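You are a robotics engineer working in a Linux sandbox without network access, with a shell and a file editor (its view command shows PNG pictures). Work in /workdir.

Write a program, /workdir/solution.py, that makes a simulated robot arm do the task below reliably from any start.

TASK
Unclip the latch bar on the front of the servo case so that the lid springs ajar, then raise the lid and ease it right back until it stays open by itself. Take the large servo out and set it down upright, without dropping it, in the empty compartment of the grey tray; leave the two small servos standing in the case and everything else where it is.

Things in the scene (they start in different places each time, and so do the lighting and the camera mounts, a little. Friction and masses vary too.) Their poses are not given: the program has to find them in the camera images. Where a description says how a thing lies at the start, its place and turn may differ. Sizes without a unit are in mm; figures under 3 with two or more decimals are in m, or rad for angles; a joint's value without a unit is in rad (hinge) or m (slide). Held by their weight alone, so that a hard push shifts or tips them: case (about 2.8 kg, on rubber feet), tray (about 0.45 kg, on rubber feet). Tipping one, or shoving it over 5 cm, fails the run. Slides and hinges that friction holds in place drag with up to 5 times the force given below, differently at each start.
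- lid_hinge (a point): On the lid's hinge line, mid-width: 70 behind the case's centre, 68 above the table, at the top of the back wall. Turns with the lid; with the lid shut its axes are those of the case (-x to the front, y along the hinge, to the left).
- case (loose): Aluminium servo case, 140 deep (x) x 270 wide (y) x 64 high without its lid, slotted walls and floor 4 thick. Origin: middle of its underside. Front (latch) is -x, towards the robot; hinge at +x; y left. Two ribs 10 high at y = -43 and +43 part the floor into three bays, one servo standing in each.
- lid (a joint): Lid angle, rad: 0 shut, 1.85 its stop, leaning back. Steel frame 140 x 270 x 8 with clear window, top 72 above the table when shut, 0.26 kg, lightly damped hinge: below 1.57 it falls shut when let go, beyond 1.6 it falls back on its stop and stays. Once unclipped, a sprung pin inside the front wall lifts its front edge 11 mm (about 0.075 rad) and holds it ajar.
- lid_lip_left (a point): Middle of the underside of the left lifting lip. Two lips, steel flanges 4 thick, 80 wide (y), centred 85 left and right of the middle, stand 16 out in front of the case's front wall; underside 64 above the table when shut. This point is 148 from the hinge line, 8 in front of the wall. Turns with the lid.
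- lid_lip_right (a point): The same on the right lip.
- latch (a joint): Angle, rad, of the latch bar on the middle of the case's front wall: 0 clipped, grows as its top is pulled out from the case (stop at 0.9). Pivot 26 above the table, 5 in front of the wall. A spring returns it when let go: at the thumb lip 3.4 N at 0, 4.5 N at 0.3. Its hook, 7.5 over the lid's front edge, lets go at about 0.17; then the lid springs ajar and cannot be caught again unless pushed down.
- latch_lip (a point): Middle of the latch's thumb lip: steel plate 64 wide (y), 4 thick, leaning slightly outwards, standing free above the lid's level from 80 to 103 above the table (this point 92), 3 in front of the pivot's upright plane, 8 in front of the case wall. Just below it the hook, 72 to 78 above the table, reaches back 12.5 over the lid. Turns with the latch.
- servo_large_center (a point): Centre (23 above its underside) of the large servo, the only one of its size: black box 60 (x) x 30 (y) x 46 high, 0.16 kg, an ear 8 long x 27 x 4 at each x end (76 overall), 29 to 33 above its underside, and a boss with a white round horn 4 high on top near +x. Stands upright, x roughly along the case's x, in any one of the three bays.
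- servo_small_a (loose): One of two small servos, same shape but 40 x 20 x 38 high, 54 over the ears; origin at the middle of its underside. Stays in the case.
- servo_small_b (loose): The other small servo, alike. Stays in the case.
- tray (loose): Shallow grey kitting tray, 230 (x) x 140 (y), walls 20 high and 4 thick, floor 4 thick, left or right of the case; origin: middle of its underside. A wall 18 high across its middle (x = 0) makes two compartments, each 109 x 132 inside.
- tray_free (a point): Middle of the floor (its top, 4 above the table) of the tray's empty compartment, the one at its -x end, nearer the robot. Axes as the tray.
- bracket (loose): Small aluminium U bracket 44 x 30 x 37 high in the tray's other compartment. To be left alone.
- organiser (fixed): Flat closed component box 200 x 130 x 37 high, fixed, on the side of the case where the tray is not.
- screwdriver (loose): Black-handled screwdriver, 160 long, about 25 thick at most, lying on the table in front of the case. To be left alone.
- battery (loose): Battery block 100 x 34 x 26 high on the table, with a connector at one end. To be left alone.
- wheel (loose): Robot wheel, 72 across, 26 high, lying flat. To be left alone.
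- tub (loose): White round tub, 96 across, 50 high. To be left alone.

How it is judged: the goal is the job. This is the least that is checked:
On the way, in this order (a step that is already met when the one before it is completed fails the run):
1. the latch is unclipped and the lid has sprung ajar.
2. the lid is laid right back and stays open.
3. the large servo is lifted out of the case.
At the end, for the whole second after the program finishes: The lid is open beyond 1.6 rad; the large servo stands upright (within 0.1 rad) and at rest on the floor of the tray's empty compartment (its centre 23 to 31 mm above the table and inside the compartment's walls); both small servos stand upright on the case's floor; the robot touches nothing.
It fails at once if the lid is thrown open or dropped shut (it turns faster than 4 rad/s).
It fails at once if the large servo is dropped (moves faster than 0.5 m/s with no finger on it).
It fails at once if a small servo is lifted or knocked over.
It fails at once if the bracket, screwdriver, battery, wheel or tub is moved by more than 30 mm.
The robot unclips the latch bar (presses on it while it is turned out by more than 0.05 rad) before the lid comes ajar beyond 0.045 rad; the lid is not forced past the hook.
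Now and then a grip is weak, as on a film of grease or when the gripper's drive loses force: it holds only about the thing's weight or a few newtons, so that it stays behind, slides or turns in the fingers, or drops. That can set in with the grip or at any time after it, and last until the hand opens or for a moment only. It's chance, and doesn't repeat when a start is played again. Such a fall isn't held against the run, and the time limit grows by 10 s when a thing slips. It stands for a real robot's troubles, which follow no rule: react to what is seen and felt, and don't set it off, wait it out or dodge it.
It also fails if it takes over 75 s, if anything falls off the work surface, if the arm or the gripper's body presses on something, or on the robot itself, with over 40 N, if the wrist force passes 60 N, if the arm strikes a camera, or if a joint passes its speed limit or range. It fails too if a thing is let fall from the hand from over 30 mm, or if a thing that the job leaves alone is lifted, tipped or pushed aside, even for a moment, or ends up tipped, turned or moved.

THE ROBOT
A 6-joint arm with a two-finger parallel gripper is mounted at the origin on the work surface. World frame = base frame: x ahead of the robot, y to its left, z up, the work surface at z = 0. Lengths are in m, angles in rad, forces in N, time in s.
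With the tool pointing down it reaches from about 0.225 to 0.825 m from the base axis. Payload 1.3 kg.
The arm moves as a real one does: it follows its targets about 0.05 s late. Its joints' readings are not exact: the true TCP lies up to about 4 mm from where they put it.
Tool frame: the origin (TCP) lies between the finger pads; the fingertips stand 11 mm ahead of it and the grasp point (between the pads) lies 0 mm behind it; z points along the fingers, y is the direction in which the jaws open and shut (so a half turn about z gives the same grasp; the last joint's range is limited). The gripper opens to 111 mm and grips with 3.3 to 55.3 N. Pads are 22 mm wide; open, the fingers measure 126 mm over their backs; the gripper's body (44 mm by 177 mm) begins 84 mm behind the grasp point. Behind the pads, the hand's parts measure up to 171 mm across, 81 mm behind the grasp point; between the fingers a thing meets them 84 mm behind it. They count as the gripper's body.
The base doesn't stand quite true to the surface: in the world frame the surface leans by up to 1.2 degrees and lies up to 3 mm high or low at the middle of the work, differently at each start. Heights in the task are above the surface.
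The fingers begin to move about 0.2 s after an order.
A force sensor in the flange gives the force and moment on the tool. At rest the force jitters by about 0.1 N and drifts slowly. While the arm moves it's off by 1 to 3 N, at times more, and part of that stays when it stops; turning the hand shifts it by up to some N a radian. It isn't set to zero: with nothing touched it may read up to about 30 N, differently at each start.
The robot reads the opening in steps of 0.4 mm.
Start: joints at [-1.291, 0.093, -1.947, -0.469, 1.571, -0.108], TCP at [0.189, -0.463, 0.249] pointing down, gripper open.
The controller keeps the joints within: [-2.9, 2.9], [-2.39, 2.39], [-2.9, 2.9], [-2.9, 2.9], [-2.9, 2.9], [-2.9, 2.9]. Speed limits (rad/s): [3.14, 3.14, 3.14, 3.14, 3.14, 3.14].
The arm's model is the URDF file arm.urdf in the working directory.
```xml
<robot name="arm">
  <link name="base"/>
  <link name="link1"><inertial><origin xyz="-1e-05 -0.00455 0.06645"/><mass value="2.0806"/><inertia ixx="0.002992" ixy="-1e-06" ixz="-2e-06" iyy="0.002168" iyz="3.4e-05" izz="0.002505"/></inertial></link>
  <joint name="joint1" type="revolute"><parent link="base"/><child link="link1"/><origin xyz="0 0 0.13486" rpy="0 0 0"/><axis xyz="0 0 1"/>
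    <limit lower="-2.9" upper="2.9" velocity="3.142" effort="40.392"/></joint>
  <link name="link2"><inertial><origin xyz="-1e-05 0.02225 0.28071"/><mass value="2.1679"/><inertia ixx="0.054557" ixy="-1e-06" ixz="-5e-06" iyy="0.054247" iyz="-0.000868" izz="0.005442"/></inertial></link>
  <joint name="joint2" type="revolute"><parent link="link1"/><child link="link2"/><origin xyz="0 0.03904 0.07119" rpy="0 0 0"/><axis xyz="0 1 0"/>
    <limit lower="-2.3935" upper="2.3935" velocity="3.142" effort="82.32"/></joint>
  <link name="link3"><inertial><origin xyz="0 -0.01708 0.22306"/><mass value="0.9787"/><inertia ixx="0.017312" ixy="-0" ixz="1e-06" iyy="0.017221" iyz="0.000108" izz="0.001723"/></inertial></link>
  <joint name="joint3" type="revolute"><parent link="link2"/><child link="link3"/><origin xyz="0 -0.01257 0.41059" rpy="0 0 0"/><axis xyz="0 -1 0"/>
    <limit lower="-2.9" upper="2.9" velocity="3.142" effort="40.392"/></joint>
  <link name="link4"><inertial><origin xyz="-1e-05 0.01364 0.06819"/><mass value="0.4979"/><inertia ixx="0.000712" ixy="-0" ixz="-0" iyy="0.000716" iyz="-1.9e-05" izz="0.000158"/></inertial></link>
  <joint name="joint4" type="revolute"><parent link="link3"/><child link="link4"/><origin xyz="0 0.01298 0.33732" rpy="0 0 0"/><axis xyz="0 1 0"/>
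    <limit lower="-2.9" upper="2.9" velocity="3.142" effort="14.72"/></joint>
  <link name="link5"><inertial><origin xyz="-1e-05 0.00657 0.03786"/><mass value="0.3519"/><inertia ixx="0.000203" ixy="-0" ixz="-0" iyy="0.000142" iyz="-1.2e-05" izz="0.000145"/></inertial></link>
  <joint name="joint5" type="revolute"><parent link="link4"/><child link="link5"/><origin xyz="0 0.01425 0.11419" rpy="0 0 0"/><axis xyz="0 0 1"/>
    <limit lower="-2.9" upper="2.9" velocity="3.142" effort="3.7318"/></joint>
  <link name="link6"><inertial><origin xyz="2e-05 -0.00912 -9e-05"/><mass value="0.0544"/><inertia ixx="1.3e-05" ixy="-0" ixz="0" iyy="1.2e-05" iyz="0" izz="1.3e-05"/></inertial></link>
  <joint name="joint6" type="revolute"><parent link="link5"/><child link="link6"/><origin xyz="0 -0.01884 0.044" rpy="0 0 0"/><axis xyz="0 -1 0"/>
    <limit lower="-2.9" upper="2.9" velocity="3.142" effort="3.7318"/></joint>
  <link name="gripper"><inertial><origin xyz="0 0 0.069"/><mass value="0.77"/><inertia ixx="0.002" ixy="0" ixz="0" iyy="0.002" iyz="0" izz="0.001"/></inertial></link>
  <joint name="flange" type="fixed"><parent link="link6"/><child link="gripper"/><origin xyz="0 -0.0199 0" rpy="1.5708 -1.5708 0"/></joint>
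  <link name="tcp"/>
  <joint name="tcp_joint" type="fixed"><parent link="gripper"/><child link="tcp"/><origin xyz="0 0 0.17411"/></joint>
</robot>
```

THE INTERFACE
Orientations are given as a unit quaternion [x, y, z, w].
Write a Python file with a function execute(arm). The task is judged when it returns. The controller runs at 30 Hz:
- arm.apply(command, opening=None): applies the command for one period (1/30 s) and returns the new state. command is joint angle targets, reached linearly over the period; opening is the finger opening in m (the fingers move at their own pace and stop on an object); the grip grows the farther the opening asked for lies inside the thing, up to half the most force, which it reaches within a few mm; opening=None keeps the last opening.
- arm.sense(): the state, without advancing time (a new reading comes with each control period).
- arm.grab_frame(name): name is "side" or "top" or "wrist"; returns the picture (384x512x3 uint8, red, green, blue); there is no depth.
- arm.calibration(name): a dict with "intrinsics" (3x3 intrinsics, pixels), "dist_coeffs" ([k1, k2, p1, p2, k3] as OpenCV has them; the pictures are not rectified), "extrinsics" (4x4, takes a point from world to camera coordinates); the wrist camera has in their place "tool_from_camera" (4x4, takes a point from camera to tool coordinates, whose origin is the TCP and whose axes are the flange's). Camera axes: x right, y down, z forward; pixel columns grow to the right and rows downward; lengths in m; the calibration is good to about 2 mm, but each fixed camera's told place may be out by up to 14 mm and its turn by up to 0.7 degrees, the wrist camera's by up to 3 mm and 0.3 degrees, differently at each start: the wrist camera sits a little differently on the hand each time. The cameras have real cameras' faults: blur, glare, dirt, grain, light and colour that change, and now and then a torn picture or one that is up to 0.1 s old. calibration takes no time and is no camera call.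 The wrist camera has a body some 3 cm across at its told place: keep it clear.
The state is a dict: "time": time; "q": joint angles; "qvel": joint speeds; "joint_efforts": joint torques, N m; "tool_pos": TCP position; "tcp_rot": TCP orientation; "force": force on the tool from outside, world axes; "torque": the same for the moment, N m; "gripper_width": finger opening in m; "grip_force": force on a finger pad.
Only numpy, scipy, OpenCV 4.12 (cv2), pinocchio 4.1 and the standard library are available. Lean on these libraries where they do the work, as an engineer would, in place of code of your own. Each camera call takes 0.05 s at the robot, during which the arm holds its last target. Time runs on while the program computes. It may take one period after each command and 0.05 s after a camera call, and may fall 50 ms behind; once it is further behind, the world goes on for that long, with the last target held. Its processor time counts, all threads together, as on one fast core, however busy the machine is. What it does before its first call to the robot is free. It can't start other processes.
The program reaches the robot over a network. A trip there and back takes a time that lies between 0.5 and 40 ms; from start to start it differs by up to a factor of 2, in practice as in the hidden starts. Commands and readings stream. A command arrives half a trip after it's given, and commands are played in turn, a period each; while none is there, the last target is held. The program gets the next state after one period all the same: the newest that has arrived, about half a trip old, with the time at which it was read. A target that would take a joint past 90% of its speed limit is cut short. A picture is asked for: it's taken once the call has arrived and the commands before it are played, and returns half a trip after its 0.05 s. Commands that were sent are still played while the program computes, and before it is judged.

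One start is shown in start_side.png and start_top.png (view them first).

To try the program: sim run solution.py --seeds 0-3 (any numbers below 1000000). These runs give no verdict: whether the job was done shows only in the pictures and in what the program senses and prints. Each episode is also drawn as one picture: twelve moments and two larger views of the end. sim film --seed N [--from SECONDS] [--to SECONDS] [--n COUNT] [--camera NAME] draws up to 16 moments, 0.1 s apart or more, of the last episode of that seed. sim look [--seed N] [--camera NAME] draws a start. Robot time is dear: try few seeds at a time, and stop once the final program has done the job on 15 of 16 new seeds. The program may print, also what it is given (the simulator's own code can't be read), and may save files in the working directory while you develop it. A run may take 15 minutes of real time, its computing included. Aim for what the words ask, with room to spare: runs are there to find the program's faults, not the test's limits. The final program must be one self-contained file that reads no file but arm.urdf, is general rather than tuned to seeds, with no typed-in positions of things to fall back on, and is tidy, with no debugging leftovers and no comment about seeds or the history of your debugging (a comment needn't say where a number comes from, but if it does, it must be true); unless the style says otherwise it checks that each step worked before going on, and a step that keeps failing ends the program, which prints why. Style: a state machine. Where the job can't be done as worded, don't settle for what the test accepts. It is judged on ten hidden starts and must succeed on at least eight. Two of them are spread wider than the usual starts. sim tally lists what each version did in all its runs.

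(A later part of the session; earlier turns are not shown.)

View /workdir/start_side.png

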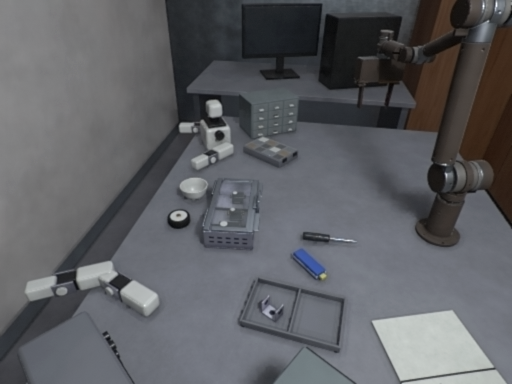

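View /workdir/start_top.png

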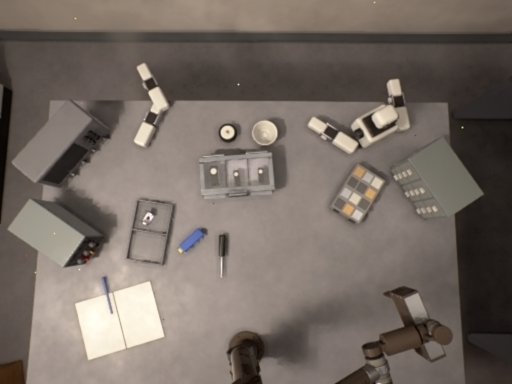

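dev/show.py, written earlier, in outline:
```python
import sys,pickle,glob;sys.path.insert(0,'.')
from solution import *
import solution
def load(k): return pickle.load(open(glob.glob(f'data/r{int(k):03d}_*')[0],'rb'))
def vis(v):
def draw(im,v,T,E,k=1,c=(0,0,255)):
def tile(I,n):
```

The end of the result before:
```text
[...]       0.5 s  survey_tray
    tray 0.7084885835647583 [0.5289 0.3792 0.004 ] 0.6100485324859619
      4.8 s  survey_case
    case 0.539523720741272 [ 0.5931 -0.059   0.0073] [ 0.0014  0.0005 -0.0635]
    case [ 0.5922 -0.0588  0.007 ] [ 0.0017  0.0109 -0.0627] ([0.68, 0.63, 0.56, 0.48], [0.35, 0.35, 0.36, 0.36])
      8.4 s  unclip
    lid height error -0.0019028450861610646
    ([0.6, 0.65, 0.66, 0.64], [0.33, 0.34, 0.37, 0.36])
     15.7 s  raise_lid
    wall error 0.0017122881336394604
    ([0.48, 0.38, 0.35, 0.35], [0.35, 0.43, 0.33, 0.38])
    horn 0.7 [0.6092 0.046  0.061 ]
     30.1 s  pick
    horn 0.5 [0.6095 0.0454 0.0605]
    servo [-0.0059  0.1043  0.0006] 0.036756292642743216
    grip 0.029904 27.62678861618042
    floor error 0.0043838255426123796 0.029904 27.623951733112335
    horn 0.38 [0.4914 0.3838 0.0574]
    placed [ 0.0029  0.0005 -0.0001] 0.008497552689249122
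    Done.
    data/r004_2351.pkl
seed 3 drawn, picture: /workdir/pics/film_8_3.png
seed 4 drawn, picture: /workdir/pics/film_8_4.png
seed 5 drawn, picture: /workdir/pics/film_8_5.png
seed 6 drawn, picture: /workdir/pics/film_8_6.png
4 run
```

```bash
cd /workdir; python dev/show.py 6 30 46; cp pics/m.png pics/m6.png; cp pics/p.png pics/p6.png; python dev/show.py 4 8 46; sim film --seed 4 --from 34.5 --to 41 --n 16
```

View /workdir/pics/m6.png

View /workdir/pics/p6.png

View /workdir/pics/film_8_4.png

View /workdir/pics/m.png

View /workdir/pics/p.png

```text
picture: /workdir/pics/part_0_4.png
```

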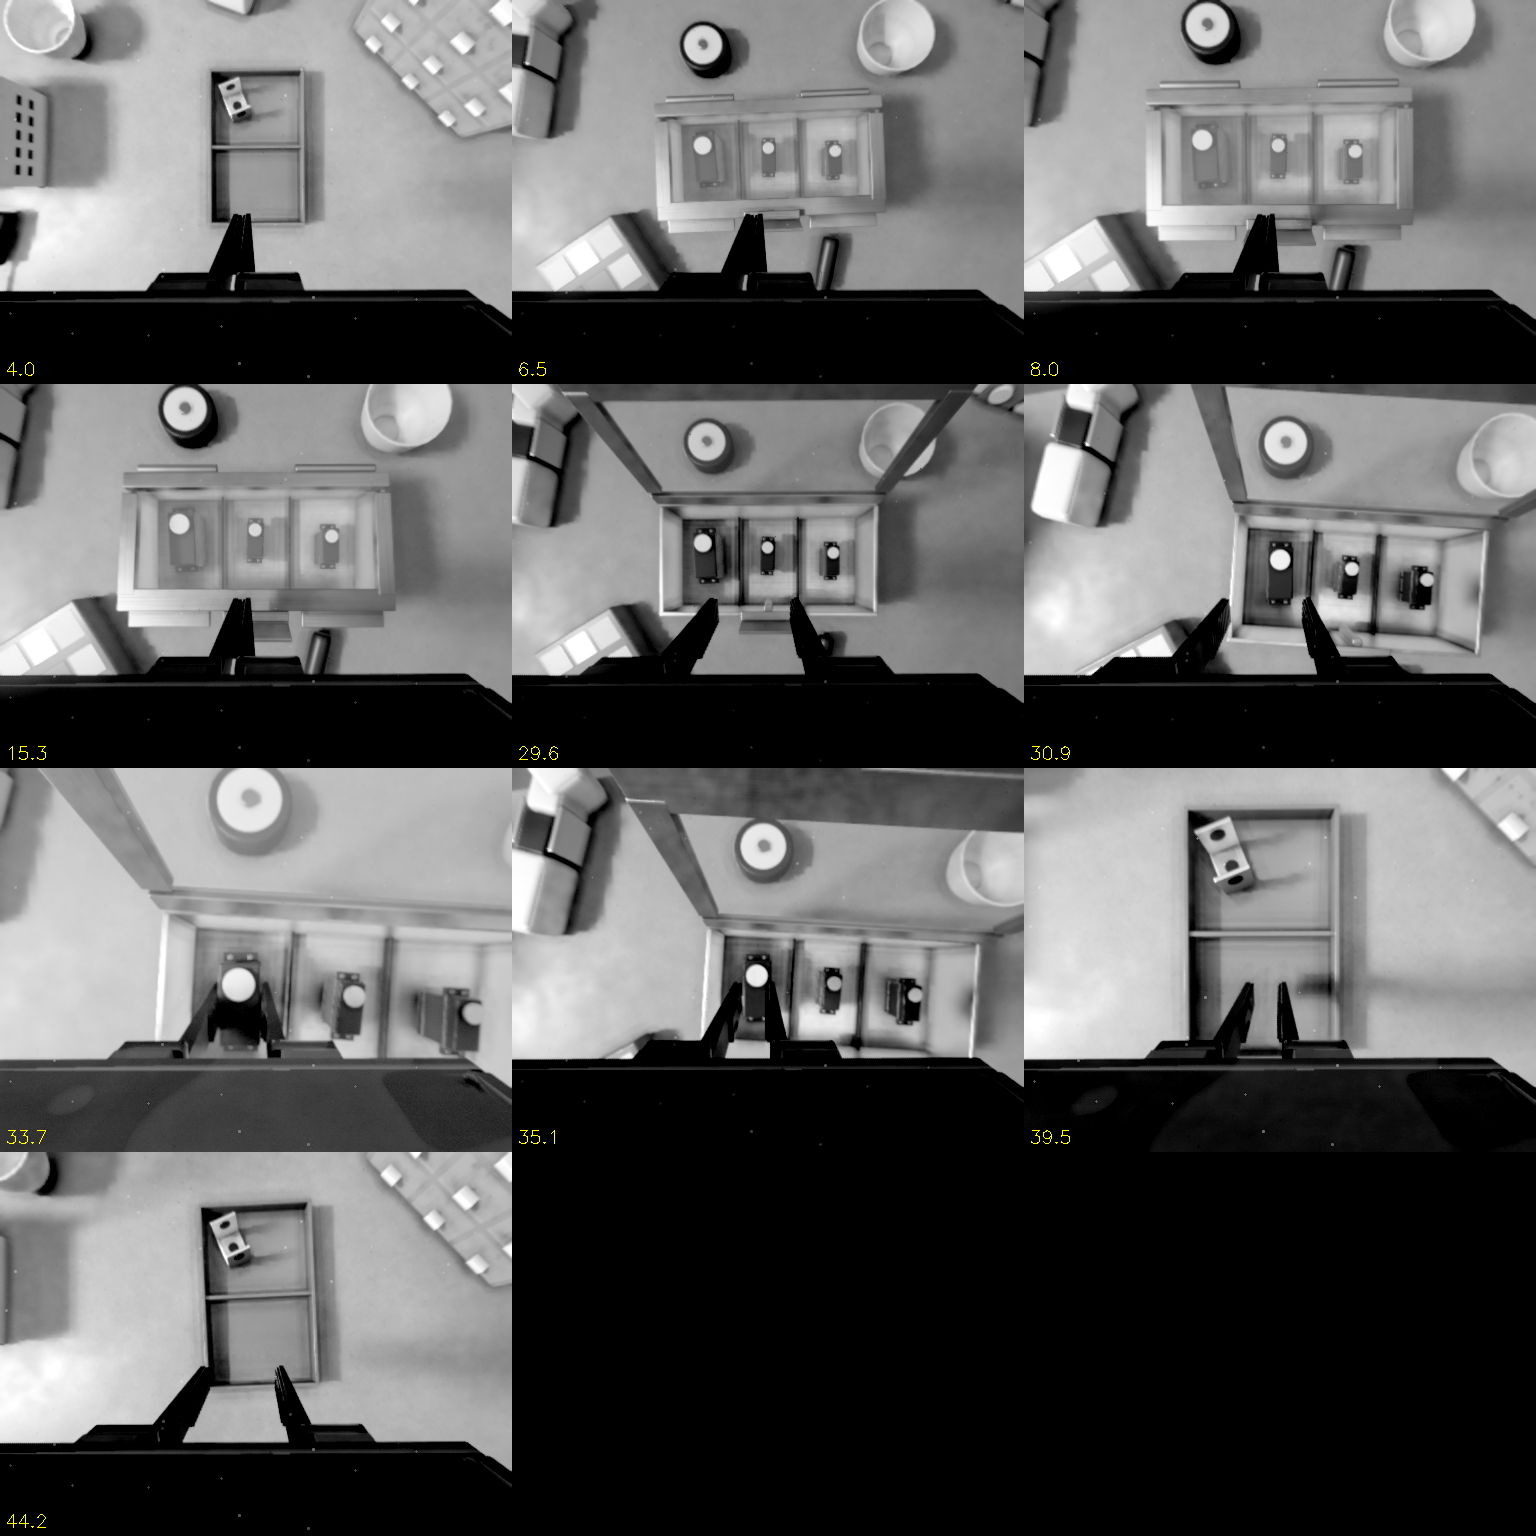

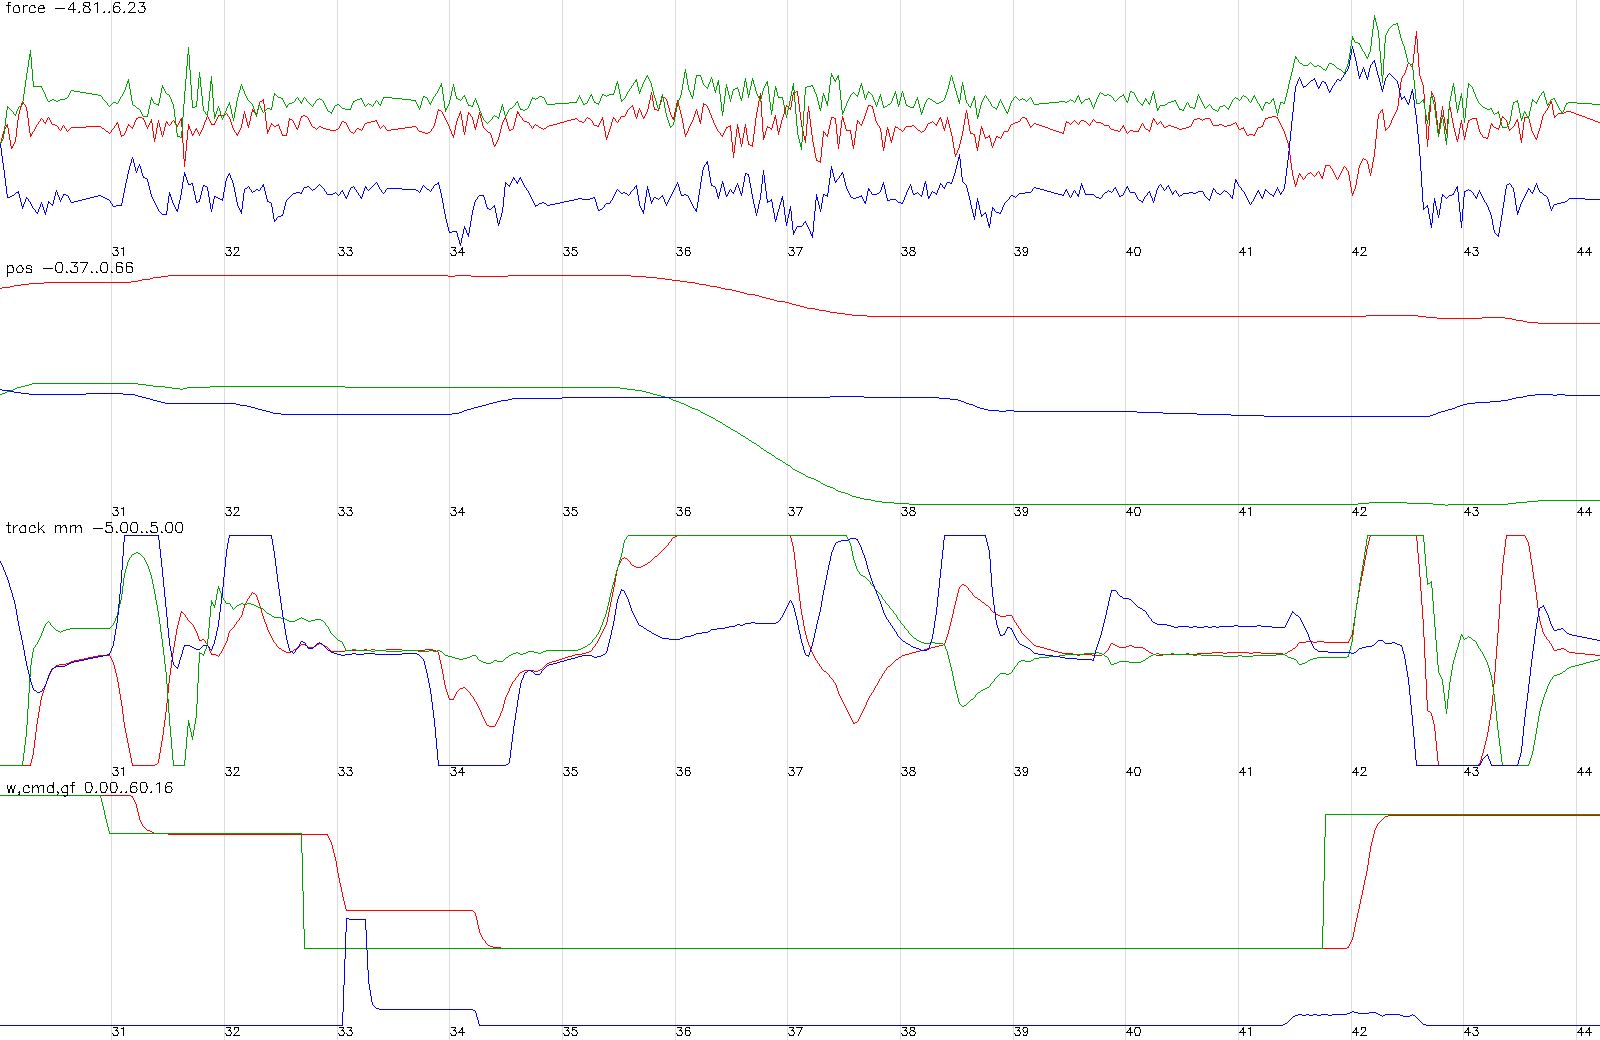

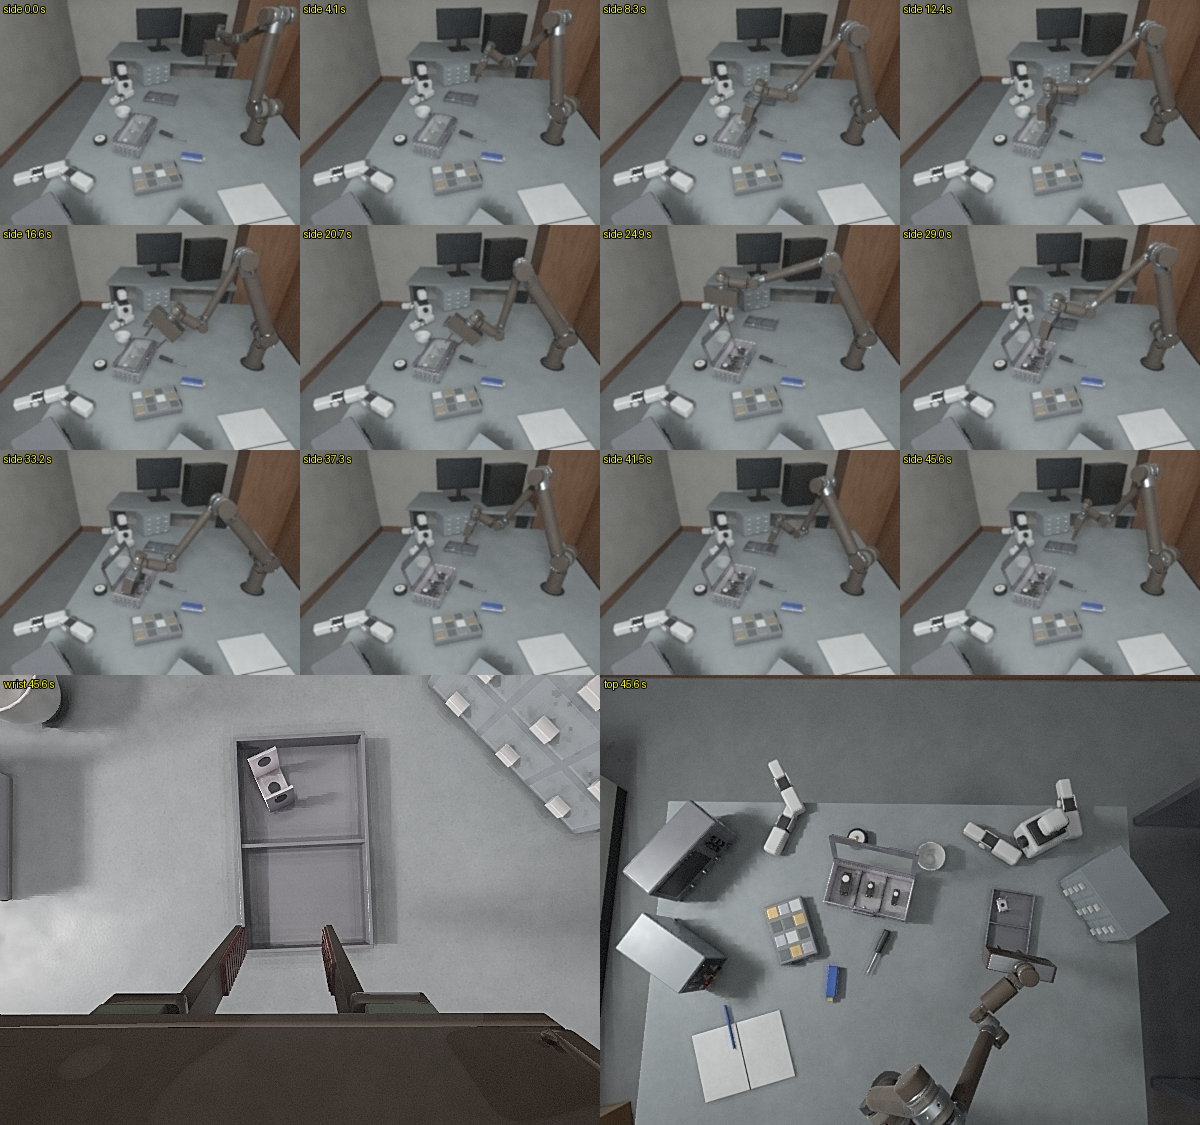

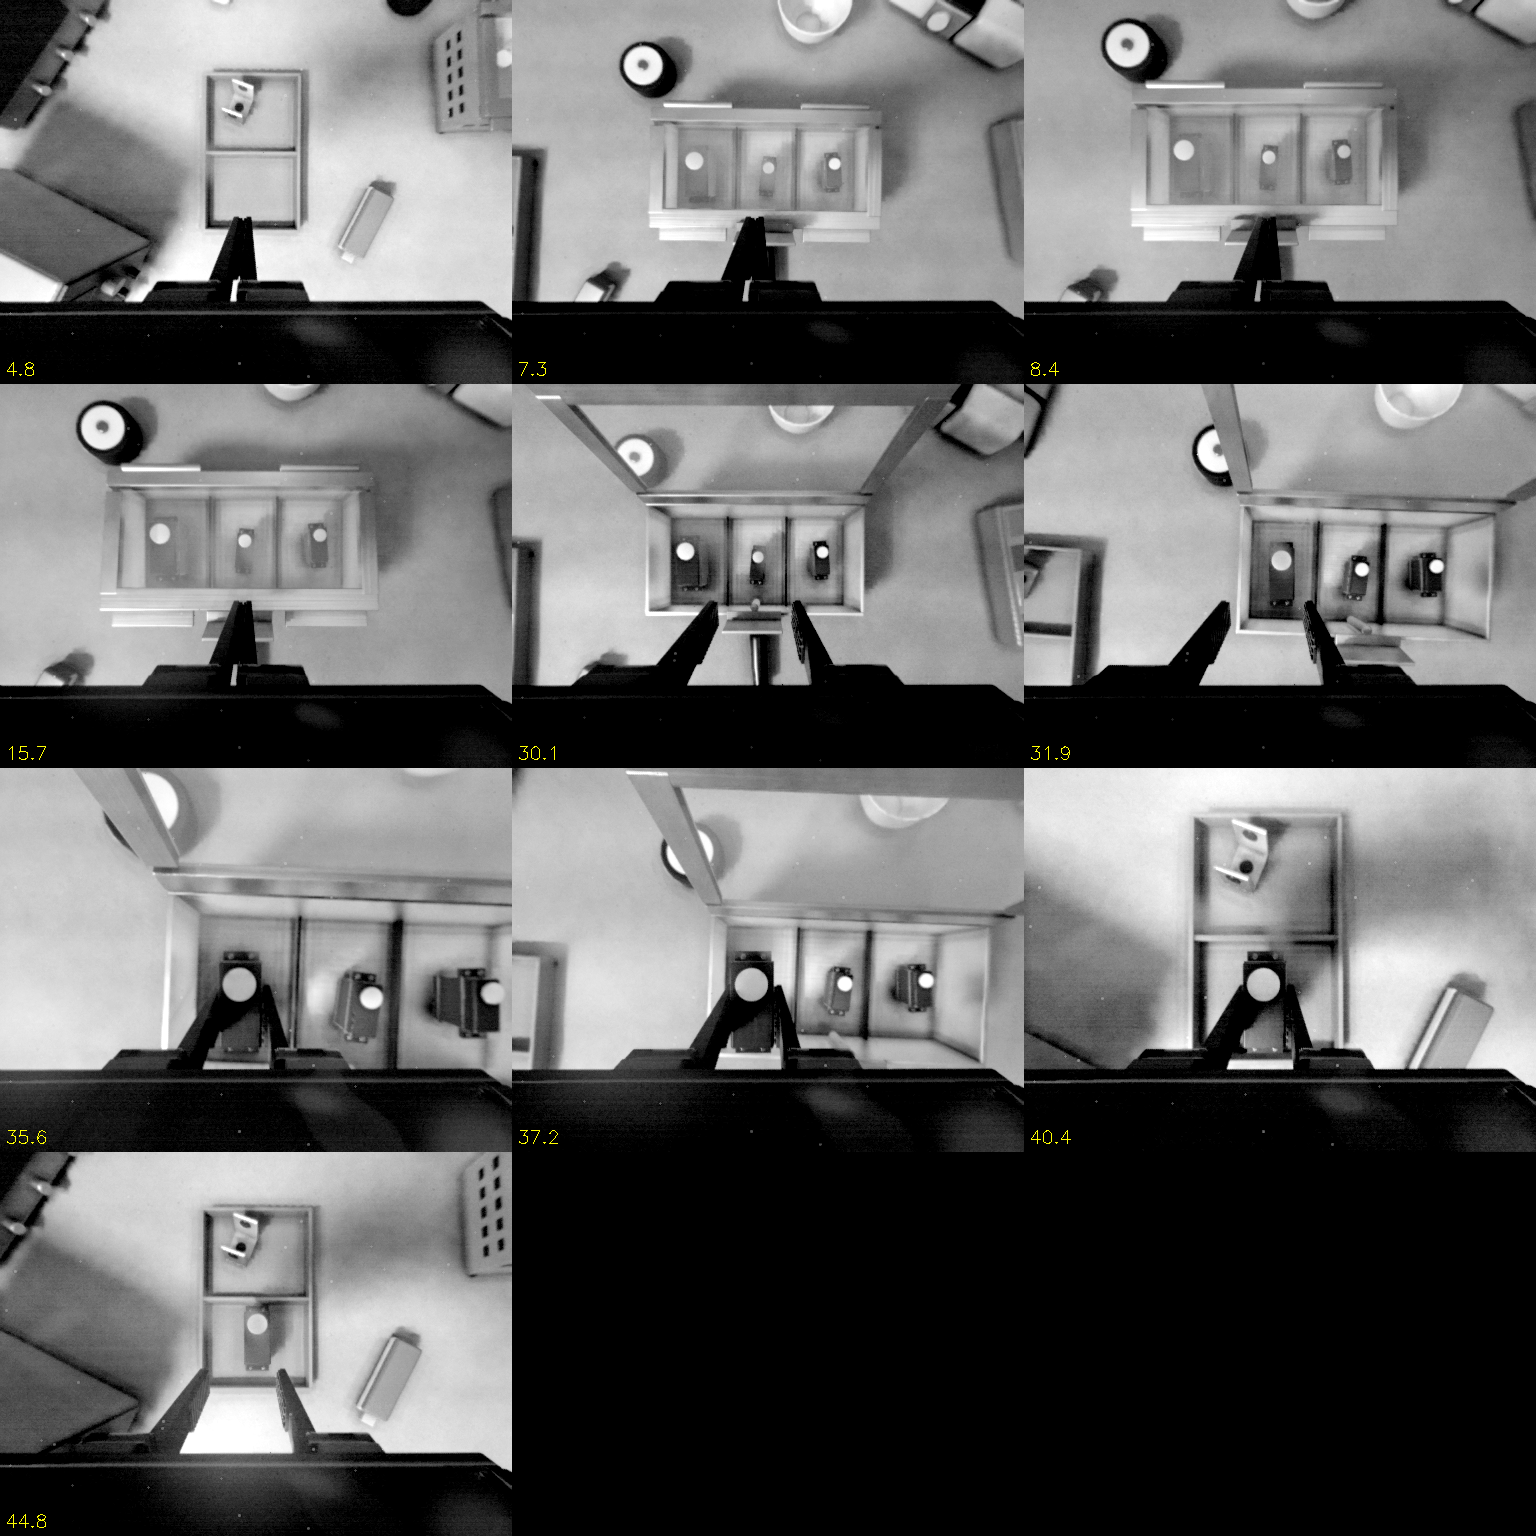

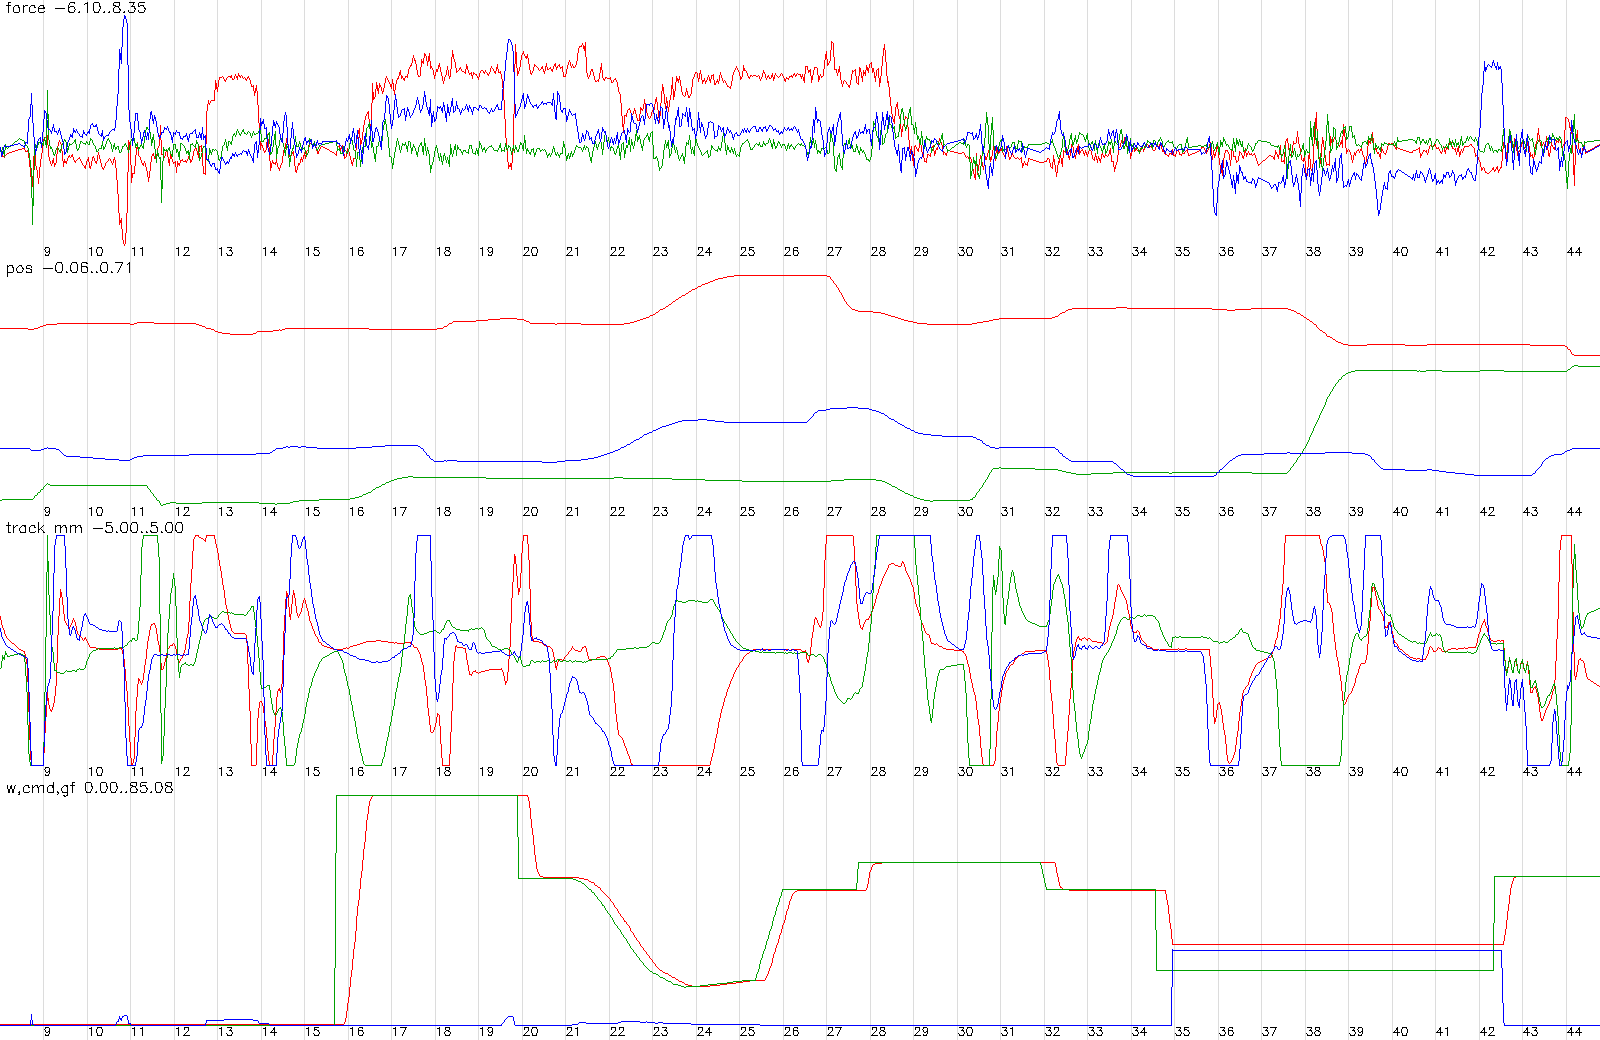

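```bash
cd /workdir; cat > dev/t5.py <<'E'
import sys;sys.path.insert(0,'dev')
from show import *
I=[]
EX=[((-86,y,68),(-71,y,68)) for y in(-125,-45,45,125)]+[((-45,y,14),(45,y,14)) for y in (-45,-41,41,45)]+[((-62.5,y,78),(-75,y,78)) for y in(-32,32)]+[((73,y,72),(78,y,72)) for y in(-125,-45,45,125)]
for r in (4,6,3,5):
  L=load(r);C=L['job']['case'];v=View(*L['views'][3][:4])
  a=cv2.resize(vis(v)[60:260,100:420],None,fx=3,fy=3,interpolation=2);v2=cv2.resize(vis(v),None,fx=3,fy=3,interpolation=2);draw(v2,v,C,LID_EDGES,3);draw(v2,v,C,EX,3,(0,255,0));I.append(v2[180:780,300:1260])
cv2.imwrite('pics/m.png',tile(I,2))
E
python dev/t5.py
```

View /workdir/pics/m.png

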